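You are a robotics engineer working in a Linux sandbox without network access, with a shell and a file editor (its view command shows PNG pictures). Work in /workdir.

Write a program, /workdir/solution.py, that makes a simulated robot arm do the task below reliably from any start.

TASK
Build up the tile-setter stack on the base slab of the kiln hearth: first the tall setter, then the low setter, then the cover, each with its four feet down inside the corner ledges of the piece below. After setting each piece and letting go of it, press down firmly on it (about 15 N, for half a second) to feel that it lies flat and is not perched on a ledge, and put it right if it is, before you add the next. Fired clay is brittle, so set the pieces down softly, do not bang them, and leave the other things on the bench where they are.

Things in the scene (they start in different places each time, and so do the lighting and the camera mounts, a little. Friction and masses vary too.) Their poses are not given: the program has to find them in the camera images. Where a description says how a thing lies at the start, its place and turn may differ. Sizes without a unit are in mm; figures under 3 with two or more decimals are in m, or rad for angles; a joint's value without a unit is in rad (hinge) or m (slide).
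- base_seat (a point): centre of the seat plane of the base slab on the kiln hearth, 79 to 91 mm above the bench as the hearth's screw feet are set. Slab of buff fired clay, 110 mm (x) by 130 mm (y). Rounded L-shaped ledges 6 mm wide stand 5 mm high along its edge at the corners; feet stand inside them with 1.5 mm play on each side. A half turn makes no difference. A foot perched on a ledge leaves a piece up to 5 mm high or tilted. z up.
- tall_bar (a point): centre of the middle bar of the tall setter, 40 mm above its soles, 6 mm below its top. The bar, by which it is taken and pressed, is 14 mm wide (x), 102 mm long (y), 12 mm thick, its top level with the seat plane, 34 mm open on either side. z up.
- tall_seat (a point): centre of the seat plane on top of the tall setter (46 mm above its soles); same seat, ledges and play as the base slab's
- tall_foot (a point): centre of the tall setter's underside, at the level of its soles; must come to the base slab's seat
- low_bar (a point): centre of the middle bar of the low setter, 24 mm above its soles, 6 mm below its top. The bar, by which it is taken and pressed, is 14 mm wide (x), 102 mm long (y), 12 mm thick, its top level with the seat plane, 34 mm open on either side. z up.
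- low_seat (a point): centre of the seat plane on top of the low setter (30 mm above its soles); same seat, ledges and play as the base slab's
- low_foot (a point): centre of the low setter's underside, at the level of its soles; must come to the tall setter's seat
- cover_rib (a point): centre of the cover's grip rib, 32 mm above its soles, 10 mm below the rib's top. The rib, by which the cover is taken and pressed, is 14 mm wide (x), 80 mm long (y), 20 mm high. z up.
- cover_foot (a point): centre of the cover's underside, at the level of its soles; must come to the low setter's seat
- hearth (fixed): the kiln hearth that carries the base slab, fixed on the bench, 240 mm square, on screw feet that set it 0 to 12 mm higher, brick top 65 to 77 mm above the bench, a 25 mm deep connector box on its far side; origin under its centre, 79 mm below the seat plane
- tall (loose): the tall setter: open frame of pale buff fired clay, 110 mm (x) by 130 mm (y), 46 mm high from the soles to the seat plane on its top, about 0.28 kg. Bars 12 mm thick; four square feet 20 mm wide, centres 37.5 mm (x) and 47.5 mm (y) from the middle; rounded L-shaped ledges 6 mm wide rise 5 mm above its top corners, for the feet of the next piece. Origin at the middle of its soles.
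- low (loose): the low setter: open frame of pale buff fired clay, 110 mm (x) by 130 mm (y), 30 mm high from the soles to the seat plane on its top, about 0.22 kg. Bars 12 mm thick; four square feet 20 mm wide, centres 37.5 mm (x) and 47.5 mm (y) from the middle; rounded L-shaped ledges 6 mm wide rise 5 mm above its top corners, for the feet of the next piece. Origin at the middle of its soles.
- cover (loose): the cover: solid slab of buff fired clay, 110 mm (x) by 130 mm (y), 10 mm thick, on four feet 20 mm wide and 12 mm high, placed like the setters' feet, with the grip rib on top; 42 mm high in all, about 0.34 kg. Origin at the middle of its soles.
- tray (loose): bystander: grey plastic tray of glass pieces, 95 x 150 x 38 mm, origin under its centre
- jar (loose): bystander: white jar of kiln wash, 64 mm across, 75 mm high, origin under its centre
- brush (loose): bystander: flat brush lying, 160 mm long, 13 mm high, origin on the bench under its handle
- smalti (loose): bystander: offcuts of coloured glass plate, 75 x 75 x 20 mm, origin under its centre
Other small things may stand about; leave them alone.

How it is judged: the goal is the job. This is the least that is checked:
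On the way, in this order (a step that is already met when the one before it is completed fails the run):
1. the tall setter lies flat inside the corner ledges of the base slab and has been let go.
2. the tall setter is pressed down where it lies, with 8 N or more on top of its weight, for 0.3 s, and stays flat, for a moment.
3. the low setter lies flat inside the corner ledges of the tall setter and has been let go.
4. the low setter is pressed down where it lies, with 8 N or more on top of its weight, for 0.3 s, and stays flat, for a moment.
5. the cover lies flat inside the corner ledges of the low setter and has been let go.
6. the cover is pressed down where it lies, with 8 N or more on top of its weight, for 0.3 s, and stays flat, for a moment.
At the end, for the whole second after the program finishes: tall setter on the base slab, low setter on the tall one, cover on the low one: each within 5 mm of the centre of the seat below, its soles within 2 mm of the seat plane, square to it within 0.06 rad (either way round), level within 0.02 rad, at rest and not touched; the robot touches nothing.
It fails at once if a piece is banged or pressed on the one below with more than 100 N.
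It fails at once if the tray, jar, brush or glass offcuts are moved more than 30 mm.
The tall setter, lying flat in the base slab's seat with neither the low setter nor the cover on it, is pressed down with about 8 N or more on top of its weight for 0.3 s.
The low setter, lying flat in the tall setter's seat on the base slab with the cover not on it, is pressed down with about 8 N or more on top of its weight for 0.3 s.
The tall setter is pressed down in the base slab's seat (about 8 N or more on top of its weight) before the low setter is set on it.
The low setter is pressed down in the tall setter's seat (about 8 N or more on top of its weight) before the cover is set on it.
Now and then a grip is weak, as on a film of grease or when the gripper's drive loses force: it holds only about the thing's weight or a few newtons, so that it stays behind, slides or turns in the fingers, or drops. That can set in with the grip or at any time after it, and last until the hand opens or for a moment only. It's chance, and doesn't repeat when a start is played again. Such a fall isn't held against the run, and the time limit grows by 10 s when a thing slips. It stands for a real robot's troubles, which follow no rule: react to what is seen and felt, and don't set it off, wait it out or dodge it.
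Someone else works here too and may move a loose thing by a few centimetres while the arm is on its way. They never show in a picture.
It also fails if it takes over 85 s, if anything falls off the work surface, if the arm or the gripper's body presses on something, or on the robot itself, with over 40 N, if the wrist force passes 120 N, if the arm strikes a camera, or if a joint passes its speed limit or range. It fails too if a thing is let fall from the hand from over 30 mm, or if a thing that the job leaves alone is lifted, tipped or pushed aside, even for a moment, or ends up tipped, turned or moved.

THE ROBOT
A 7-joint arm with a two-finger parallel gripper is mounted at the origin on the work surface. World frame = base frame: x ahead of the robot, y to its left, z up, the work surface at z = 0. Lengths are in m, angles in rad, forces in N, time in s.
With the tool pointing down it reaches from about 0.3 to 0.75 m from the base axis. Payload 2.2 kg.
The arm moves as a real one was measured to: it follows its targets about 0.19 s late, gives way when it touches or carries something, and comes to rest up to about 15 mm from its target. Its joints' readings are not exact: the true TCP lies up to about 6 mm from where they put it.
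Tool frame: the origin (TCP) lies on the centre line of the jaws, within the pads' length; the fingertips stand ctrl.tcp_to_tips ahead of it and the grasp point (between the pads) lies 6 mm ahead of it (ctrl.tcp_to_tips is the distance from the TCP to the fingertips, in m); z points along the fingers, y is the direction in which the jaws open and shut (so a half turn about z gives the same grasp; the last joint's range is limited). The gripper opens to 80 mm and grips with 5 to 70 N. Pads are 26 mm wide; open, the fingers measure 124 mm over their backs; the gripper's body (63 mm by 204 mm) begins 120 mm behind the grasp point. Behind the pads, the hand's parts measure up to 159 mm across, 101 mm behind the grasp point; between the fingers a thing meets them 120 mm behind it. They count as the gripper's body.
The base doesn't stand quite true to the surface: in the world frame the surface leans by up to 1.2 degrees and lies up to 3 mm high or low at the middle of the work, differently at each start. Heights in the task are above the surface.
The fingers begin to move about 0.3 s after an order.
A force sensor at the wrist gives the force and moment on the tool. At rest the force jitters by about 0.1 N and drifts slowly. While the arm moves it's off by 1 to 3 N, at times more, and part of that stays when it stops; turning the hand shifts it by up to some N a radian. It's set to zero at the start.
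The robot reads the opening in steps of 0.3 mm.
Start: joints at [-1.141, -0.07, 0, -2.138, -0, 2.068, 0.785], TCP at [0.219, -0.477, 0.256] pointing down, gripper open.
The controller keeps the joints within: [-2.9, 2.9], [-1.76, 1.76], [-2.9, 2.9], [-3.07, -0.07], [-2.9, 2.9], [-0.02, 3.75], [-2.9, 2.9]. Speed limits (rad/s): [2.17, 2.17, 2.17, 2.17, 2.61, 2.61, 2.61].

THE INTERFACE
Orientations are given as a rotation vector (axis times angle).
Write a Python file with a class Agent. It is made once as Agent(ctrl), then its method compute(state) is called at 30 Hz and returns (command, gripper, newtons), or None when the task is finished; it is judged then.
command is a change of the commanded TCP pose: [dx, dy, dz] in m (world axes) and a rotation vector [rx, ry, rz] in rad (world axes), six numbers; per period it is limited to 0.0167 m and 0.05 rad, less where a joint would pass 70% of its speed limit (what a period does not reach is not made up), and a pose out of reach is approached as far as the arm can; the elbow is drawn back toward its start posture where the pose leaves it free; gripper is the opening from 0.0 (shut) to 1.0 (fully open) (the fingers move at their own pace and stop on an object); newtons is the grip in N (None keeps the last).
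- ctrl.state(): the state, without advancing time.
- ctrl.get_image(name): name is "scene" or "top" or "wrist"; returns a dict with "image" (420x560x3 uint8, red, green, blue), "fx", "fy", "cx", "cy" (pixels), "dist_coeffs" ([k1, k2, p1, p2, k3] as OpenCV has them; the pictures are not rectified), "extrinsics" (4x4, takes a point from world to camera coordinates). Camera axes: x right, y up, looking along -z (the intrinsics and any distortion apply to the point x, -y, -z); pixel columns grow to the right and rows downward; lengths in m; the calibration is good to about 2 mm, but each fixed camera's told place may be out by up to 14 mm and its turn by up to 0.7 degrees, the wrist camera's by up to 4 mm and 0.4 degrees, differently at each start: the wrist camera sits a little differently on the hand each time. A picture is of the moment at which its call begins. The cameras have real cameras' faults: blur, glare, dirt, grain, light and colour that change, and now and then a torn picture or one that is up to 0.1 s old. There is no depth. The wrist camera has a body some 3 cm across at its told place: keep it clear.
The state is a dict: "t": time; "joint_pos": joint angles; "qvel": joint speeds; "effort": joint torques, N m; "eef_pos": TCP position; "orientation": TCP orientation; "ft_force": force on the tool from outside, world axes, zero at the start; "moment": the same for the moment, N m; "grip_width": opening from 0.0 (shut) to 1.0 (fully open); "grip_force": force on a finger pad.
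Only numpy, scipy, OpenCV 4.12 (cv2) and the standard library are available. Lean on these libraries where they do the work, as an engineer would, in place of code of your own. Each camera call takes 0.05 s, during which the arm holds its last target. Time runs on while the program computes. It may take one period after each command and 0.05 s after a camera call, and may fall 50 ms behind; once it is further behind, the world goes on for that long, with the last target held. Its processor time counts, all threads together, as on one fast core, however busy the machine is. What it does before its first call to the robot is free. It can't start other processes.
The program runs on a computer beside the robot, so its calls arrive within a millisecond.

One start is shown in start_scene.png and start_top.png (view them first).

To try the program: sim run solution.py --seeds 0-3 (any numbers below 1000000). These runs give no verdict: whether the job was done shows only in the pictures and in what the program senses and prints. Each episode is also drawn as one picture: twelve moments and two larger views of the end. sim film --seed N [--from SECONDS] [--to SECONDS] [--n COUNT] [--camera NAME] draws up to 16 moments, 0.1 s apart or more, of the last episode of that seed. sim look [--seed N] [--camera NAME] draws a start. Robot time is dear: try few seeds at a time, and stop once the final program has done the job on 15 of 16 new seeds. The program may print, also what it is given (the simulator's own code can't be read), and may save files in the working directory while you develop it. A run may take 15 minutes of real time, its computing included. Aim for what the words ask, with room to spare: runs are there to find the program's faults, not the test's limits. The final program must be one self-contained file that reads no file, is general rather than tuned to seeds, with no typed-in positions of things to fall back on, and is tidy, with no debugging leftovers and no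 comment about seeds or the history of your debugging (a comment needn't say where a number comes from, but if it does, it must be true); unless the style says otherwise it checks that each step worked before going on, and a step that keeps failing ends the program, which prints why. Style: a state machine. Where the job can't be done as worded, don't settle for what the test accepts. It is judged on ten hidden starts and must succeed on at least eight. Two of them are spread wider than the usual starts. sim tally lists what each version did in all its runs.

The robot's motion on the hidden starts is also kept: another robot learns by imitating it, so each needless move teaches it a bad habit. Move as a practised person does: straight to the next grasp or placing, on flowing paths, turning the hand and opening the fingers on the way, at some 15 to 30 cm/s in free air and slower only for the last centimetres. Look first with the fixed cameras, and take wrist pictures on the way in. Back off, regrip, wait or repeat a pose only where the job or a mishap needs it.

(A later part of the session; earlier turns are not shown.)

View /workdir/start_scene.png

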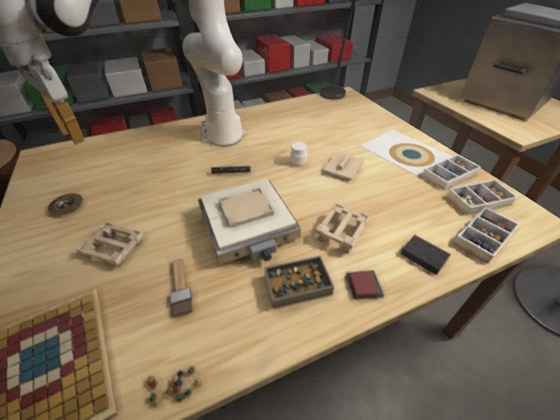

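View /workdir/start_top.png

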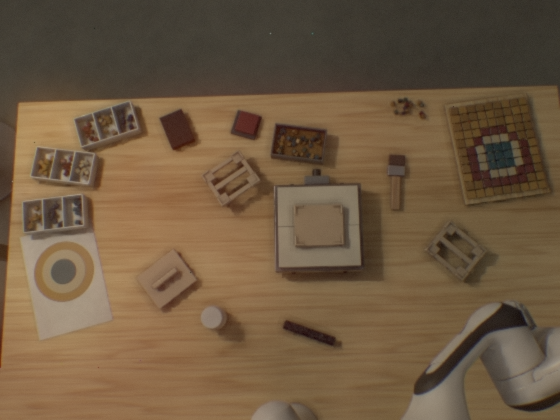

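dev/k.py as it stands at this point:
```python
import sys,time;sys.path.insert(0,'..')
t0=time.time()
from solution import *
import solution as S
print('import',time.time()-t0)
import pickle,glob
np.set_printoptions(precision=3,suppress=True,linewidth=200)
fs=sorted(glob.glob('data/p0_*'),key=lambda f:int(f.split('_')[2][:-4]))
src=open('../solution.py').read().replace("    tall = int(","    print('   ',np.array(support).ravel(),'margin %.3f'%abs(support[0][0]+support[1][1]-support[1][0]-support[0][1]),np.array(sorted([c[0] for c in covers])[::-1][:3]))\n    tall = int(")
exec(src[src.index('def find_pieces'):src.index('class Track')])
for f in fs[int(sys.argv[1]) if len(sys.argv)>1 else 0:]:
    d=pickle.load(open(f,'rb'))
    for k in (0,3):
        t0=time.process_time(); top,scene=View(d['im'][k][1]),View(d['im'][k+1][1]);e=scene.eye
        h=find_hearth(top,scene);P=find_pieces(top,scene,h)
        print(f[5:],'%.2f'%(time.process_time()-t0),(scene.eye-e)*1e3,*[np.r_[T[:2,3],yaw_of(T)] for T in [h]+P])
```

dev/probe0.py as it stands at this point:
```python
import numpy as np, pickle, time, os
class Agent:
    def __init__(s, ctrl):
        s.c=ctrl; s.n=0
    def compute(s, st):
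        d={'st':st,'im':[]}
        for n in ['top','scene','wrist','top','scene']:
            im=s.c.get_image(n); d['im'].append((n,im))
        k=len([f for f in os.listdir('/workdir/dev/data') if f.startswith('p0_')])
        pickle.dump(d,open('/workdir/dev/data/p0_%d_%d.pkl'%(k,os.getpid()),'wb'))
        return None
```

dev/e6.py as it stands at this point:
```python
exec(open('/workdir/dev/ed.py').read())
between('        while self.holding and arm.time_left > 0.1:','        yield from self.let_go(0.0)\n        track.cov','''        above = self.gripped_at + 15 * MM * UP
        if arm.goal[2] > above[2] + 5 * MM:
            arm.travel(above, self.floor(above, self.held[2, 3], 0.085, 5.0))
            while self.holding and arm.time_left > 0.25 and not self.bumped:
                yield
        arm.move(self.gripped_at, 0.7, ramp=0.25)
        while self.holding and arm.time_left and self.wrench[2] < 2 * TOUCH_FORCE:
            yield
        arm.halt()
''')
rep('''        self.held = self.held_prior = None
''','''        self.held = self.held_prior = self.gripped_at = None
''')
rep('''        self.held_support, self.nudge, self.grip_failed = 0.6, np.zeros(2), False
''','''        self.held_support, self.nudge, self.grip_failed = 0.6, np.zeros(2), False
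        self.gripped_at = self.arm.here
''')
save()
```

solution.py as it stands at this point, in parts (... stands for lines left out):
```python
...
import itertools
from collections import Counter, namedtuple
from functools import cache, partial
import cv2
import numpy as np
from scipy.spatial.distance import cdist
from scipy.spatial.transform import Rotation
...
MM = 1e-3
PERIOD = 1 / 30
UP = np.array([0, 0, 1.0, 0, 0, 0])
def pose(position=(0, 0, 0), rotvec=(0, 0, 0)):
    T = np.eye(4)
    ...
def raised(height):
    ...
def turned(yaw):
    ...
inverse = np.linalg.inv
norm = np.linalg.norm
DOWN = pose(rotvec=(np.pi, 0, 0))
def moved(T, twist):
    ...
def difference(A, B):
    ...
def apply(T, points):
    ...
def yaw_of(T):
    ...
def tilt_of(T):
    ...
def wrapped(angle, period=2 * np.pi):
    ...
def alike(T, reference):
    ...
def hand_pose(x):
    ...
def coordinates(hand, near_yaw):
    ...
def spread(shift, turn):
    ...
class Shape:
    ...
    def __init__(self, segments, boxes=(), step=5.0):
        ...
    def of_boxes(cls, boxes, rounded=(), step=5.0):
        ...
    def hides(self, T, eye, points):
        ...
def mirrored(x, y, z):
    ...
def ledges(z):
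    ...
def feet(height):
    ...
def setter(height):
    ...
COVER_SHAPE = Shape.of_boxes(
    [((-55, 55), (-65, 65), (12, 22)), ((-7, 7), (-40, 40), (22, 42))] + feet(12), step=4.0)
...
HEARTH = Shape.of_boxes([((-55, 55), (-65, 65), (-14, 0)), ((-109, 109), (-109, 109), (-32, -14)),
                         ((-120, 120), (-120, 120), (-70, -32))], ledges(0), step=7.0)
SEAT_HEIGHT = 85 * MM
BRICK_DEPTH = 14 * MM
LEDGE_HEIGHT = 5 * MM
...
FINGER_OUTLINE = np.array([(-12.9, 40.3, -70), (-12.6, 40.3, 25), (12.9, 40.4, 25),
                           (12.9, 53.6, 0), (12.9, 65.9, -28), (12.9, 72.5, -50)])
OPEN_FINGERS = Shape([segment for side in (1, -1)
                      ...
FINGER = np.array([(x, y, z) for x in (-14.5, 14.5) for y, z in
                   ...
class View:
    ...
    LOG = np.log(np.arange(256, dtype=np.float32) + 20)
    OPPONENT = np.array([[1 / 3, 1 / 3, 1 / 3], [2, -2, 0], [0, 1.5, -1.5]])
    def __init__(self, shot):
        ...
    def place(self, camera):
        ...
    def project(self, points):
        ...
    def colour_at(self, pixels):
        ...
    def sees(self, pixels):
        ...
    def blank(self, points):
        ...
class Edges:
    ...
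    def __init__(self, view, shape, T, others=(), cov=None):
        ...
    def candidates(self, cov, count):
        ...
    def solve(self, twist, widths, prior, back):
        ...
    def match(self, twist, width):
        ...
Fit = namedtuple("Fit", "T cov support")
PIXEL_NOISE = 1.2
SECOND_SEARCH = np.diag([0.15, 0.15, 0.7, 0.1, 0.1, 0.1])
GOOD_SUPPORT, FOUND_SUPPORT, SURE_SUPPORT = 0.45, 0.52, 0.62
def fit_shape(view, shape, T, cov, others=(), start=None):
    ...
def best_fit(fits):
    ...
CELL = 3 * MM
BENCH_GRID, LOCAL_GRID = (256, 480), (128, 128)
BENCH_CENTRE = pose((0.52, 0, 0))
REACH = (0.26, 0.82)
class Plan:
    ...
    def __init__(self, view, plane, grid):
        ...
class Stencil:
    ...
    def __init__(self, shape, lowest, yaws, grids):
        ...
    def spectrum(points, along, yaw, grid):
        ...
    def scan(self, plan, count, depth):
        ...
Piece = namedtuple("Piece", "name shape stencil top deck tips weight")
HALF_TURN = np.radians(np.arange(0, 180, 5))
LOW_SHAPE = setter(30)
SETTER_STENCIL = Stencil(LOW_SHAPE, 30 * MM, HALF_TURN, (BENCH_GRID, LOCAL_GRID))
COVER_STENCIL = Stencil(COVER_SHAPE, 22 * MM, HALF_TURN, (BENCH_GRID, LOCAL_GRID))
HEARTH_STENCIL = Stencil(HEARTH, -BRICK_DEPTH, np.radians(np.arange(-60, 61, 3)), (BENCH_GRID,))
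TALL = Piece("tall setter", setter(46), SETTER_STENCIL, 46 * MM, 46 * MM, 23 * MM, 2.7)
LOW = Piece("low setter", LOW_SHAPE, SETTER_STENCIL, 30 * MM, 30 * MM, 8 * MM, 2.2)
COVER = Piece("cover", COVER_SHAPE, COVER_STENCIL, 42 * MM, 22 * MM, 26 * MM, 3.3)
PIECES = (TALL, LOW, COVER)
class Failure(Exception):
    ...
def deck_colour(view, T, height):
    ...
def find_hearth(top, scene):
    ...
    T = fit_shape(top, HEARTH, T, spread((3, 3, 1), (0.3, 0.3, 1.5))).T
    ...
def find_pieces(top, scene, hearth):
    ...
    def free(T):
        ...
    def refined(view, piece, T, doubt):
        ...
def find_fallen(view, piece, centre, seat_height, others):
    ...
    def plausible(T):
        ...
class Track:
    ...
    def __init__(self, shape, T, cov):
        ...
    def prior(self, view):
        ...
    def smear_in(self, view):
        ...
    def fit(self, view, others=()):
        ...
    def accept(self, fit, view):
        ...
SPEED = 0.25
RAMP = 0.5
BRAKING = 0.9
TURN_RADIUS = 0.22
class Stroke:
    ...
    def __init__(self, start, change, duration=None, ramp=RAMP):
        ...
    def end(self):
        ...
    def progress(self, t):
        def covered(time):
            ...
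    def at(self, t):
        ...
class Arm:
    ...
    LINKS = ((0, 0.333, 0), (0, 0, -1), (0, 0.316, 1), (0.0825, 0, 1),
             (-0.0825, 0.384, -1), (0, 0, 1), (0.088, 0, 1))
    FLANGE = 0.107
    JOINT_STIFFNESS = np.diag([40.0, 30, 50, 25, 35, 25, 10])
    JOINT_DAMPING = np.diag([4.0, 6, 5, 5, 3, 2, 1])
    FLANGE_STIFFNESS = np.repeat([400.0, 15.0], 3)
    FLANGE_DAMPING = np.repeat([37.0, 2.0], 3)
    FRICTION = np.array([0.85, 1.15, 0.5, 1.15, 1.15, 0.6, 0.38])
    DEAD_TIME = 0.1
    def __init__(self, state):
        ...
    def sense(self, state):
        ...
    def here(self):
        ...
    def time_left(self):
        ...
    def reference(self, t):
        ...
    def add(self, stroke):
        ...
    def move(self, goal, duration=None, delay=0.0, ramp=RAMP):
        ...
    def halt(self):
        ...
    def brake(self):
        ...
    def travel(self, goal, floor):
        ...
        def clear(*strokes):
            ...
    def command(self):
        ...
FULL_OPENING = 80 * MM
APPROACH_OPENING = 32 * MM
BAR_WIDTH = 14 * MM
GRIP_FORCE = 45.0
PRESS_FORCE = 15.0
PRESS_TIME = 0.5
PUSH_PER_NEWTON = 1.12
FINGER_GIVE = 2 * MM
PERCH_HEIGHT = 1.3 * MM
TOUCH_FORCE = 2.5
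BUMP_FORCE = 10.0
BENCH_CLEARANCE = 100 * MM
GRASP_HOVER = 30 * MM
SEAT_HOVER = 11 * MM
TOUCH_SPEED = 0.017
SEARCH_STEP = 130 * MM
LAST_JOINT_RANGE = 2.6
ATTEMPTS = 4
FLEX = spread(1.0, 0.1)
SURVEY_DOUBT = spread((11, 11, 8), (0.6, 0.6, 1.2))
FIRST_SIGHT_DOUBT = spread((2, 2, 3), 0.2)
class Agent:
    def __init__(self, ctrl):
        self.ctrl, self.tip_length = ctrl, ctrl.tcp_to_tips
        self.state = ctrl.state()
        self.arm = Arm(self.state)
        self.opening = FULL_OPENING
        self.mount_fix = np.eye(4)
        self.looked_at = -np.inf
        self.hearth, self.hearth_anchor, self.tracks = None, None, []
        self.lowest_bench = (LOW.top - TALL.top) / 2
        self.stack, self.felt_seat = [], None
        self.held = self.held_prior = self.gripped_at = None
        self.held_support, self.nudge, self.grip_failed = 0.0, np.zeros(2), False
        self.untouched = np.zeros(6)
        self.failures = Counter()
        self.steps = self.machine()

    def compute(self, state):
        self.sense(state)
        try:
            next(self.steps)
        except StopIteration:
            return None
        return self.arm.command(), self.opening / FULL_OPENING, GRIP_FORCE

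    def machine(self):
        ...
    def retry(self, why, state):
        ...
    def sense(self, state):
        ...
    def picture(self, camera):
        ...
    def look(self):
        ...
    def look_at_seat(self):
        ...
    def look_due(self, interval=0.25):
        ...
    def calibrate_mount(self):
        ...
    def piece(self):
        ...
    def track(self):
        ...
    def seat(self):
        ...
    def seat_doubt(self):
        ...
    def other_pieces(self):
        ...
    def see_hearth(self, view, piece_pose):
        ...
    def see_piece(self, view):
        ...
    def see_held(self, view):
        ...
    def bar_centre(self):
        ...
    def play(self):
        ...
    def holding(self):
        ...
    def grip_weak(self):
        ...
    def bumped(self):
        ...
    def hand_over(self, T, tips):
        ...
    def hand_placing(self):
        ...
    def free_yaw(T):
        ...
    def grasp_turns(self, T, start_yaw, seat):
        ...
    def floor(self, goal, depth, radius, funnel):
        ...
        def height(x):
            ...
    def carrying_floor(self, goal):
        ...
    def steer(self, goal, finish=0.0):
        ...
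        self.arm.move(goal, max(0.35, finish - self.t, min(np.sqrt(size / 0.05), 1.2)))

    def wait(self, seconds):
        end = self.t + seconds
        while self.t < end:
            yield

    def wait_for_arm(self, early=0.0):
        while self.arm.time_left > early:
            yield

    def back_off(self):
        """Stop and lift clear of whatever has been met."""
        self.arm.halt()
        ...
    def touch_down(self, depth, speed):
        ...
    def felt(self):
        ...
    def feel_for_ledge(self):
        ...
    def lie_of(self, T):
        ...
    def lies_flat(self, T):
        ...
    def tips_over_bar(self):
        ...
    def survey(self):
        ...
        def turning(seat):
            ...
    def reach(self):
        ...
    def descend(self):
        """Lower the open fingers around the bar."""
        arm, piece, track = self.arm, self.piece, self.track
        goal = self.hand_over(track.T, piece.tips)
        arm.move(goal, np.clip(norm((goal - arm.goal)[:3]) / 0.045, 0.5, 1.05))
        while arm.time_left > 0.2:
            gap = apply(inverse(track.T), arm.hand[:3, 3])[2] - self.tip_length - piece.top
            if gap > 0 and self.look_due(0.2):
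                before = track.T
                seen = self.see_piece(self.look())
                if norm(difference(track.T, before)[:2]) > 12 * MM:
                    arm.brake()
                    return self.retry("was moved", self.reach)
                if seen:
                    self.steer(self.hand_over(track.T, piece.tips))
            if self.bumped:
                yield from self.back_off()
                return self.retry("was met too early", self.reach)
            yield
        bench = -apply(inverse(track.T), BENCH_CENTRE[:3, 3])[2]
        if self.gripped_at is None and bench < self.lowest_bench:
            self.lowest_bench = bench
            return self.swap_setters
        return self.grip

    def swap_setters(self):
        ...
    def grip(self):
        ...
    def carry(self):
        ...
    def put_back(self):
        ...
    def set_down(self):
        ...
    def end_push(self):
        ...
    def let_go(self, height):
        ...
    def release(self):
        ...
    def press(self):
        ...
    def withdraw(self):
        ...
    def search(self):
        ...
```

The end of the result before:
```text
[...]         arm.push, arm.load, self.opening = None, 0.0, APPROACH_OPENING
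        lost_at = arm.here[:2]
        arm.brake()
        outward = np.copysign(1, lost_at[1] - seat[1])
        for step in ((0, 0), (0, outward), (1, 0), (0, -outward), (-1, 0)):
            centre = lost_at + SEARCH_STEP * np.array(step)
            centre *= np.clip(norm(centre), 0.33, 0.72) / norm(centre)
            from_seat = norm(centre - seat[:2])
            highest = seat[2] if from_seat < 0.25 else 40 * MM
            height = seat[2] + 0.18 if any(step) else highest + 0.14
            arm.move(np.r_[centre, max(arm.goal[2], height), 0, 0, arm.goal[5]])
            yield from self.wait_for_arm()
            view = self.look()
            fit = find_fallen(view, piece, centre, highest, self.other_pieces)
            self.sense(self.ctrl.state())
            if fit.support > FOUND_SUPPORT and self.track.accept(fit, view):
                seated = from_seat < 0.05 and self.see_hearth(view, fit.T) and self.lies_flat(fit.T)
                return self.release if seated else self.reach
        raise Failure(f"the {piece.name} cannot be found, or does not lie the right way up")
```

```bash
cd /workdir/dev; cat > m2.py <<'EOF'
import sys;sys.path.insert(0,'..')
from solution import *
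import pickle,glob
np.set_printoptions(precision=2,suppress=True,linewidth=200)
R=[]
for f in sorted(glob.glob('data/p0_*')):
    d=pickle.load(open(f,'rb'));v=View(d['im'][2][1]);h=pose(d['st']['eef_pos'],d['st']['orientation'])
    v.place(inverse(h)@v.camera);fit=fit_shape(v,OPEN_FINGERS,np.eye(4),spread(2.5,0.2))
    R.append(np.r_[fit.support,difference(fit.T,np.eye(4))*[1e3,1e3,1e3,57,57,57]])
R=np.array(R);print(R[np.argsort(R[:,0])][:8]);print(R.mean(0),R.std(0),abs(R).max(0))
EOF
export OMP_NUM_THREADS=1; python3 m2.py; python3 k.py | grep margin | sed 's/.*margin//' | awk '{print $1}' | sort -n | head -8 | xargs
```

```text
[[ 0.65 -0.31 -2.9   0.95 -0.03 -0.05 -0.1 ]
 [ 0.65  1.11  0.96  4.11 -0.06 -0.06 -0.17]
 [ 0.68 -1.84  0.96 -0.92 -0.08 -0.08 -0.1 ]
 [ 0.69  3.19 -1.66  1.68 -0.16 -0.03  0.1 ]
 [ 0.69 -2.14  1.82 -0.12  0.12  0.01 -0.18]
 [ 0.69 -0.71  0.45 -1.92 -0.05 -0.04 -0.12]
 [ 0.7  -0.86  1.61  1.63 -0.12 -0.01  0.13]
 [ 0.71 -1.95 -1.9  -0.28  0.18  0.02 -0.15]]
[ 0.74 -0.6   0.98  0.53 -0.02 -0.02 -0.08] [0.04 1.77 1.58 1.73 0.12 0.04 0.11] [0.83 3.92 4.43 4.72 0.26 0.09 0.22]
0.020 0.030 0.073 0.075 0.076 0.085 0.094 0.094
```

```bash
cd /workdir && python3 - <<'EOF'
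exec(open('/workdir/dev/ed.py').read())
rep('''    def wait_for_arm(self, early=0.0):
        while self.arm.time_left > early:''','''    def wait_for_arm(self):
        while self.arm.time_left:''')
between('''        self.opening = FULL_OPENING
        self.mount_fix''','''    def compute''','''        self.opening = FULL_OPENING
        self.untouched = np.zeros(6)            # the wrench in free air
        self.mount_fix = np.eye(4)
        self.looked_at = -np.inf

        self.hearth = self.hearth_anchor = None
        self.tracks = []
        self.lowest_bench = (LOW.top - TALL.top) / 2
        self.stack = []                         # poses of the finished pieces on the hearth
        self.felt_seat = None                   # height at which the last of them was felt

        self.held = self.held_prior = None      # the held piece's pose in the hand
        self.held_support = 0.0
        self.gripped_at, self.grip_failed = None, False
        self.nudge = np.zeros(2)                # sideways correction found by feel

        self.failures = Counter()
        self.steps = self.machine()

''')
rep('''        bench = -apply(inverse(track.T), BENCH_CENTRE[:3, 3])[2]
''','''        # If this is the tall setter, the plane of its soles is that of the bench.
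        bench = -apply(inverse(track.T), BENCH_CENTRE[:3, 3])[2]
''')
save()
EOF
python3 -m pyflakes solution.py; sim run solution.py --seeds 200-203; sim run solution.py --seeds 204-207
```

```text
seed 200: ran (33.82 s, 0.37 s of it while the program computed)
  peaks (forces smoothed over 0.04 s; joint_speed as a share of its limit): {'wrist_N': 15.57, 'joint_speed': 0.56}
  printed:
    12.1 s: the tall setter is pressed and lies flat.
    22.1 s: the low setter is pressed and lies flat.
    31.7 s: the cover is pressed and lies flat.
seed 201: ran (32.26 s, 0.36 s of it while the program computed)
  peaks (forces smoothed over 0.04 s; joint_speed as a share of its limit): {'wrist_N': 16.79, 'joint_speed': 0.37}
  printed:
    10.4 s: the tall setter is pressed and lies flat.
    19.5 s: the low setter is pressed and lies flat.
    30.2 s: the cover is pressed and lies flat.
seed 202: ran (32.2 s, 0.42 s of it while the program computed)
  peaks (forces smoothed over 0.04 s; joint_speed as a share of its limit): {'wrist_N': 16.74, 'joint_speed': 0.31}
  printed:
    10.2 s: the tall setter is pressed and lies flat.
    19.3 s: the low setter is pressed and lies flat.
    30.1 s: the cover is pressed and lies flat.
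seed 203: ran (33.97 s, 0.35 s of it while the program computed)
  peaks (forces smoothed over 0.04 s; joint_speed as a share of its limit): {'wrist_N': 15.78, 'joint_speed': 0.47}; upsets: ['tall was moved 23 mm at 3.7 s']
  printed:
    12.4 s: the tall setter is pressed and lies flat.
    21.7 s: the low setter is pressed and lies flat.
    31.9 s: the cover is pressed and lies flat.
seed 200 drawn, picture: /workdir/pics/film_79_200.png
seed 201 drawn, picture: /workdir/pics/film_79_201.png
seed 202 drawn, picture: /workdir/pics/film_79_202.png
seed 203 drawn, picture: /workdir/pics/film_79_203.png
4 run
seed 204: ran (32.88 s, 0.58 s of it while the program computed)
  peaks (forces smoothed over 0.04 s; joint_speed as a share of its limit): {'wrist_N': 15.96, 'joint_speed': 0.54}
  printed:
    10.4 s: the tall setter is pressed and lies flat.
    20.0 s: the low setter is pressed and lies flat.
    30.8 s: the cover is pressed and lies flat.
seed 205: ran (40.13 s, 0.73 s of it while the program computed)
  peaks (forces smoothed over 0.04 s; joint_speed as a share of its limit): {'wrist_N': 15.97, 'joint_speed': 0.48}; upsets: ['tall was moved 21 mm at 8.1 s']
  printed:
    5.2 s: this is the low setter; going for the other one.
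    17.4 s: the tall setter is pressed and lies flat.
    26.9 s: the low setter is pressed and lies flat.
    38.0 s: the cover is pressed and lies flat.
seed 206: ran (32.64 s, 0.29 s of it while the program computed)
  peaks (forces smoothed over 0.04 s; joint_speed as a share of its limit): {'wrist_N': 16.51, 'joint_speed': 0.37}; upsets: ['tall was moved 22 mm at 1.8 s']
  printed:
    10.2 s: the tall setter is pressed and lies flat.
    21.2 s: the low setter is pressed and lies flat.
    30.5 s: the cover is pressed and lies flat.
seed 207: ran (31.17 s, 0.58 s of it while the program computed)
  peaks (forces smoothed over 0.04 s; joint_speed as a share of its limit): {'wrist_N': 15.87, 'joint_speed': 0.56}; upsets: ['tall was moved 16 mm at 1.0 s']
  printed:
    9.9 s: the tall setter is pressed and lies flat.
    19.0 s: the low setter is pressed and lies flat.
    29.1 s: the cover is pressed and lies flat.
seed 204 drawn, picture: /workdir/pics/film_83_204.png
seed 205 drawn, picture: /workdir/pics/film_83_205.png
seed 206 drawn, picture: /workdir/pics/film_83_206.png
seed 207 drawn, picture: /workdir/pics/film_83_207.png
4 run
```

View /workdir/pics/film_83_205.png

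```bash
cd /workdir; sim run dev/probe0.py --seeds 205 | tail -1; cd dev; OMP_NUM_THREADS=1 python3 k.py 40
```

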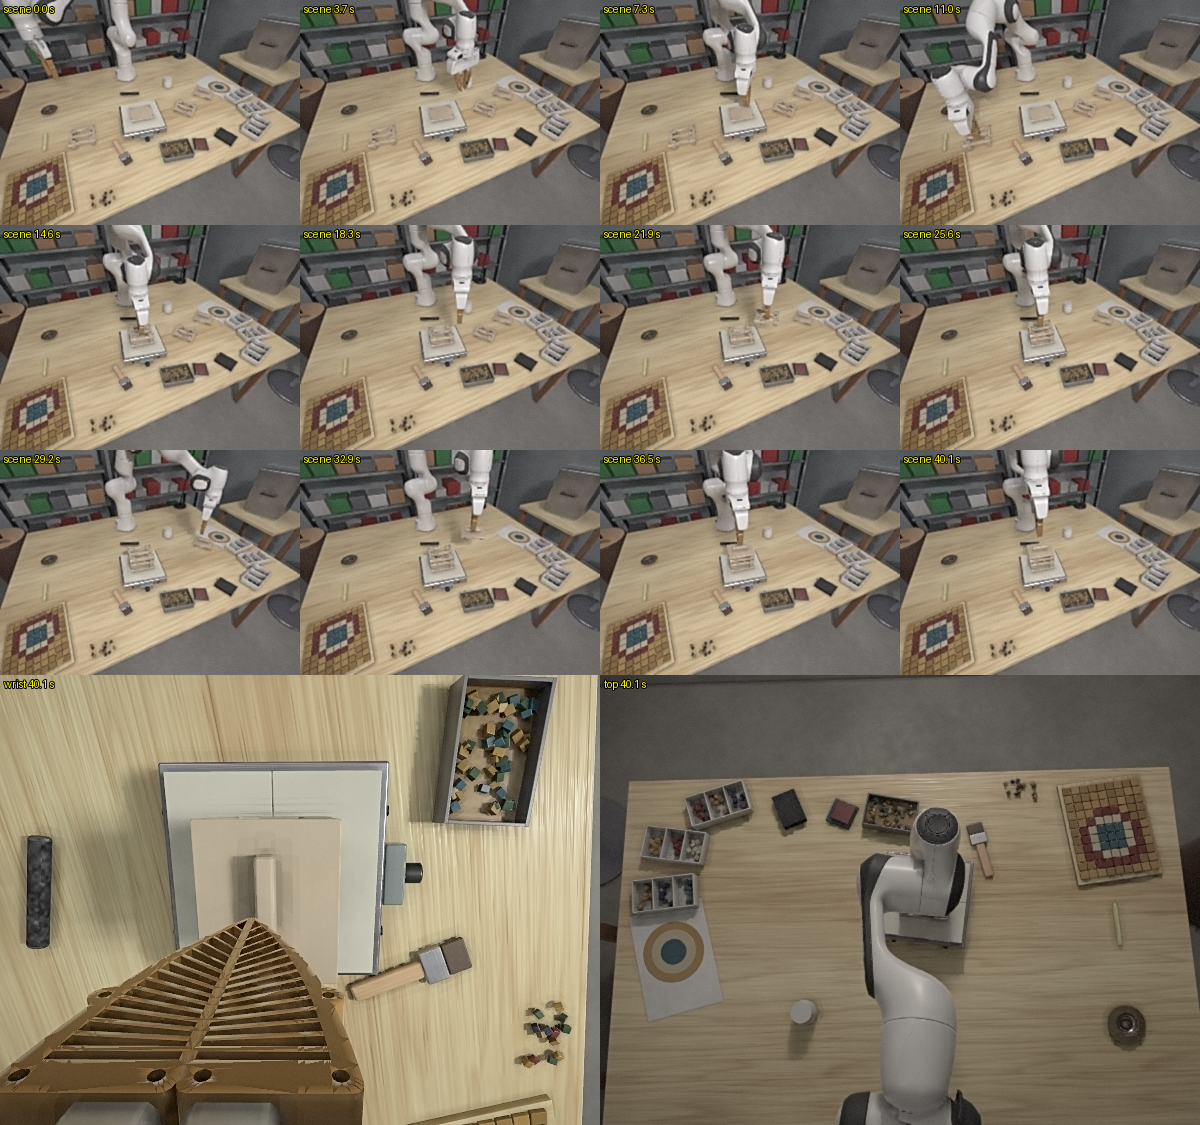

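```text
1 run
import 1.5388734340667725
    [1.25  1.3   1.245 1.093] margin 0.202 [0.169 0.077 0.069]
p0_39_22838.pkl 0.91 [13.637 10.745 -0.225] [ 0.558 -0.068 -0.149] [ 0.354 -0.301  1.271] [0.658 0.178 1.355] [0.337 0.327 0.661]
    [1.253 1.303 1.237 1.085] margin 0.203 [0.179 0.064 0.031]
p0_39_22838.pkl 0.49 [13.448 10.65  -0.257] [ 0.558 -0.068 -0.15 ] [ 0.354 -0.301  1.272] [0.658 0.178 1.355] [0.337 0.327 0.66 ]
```

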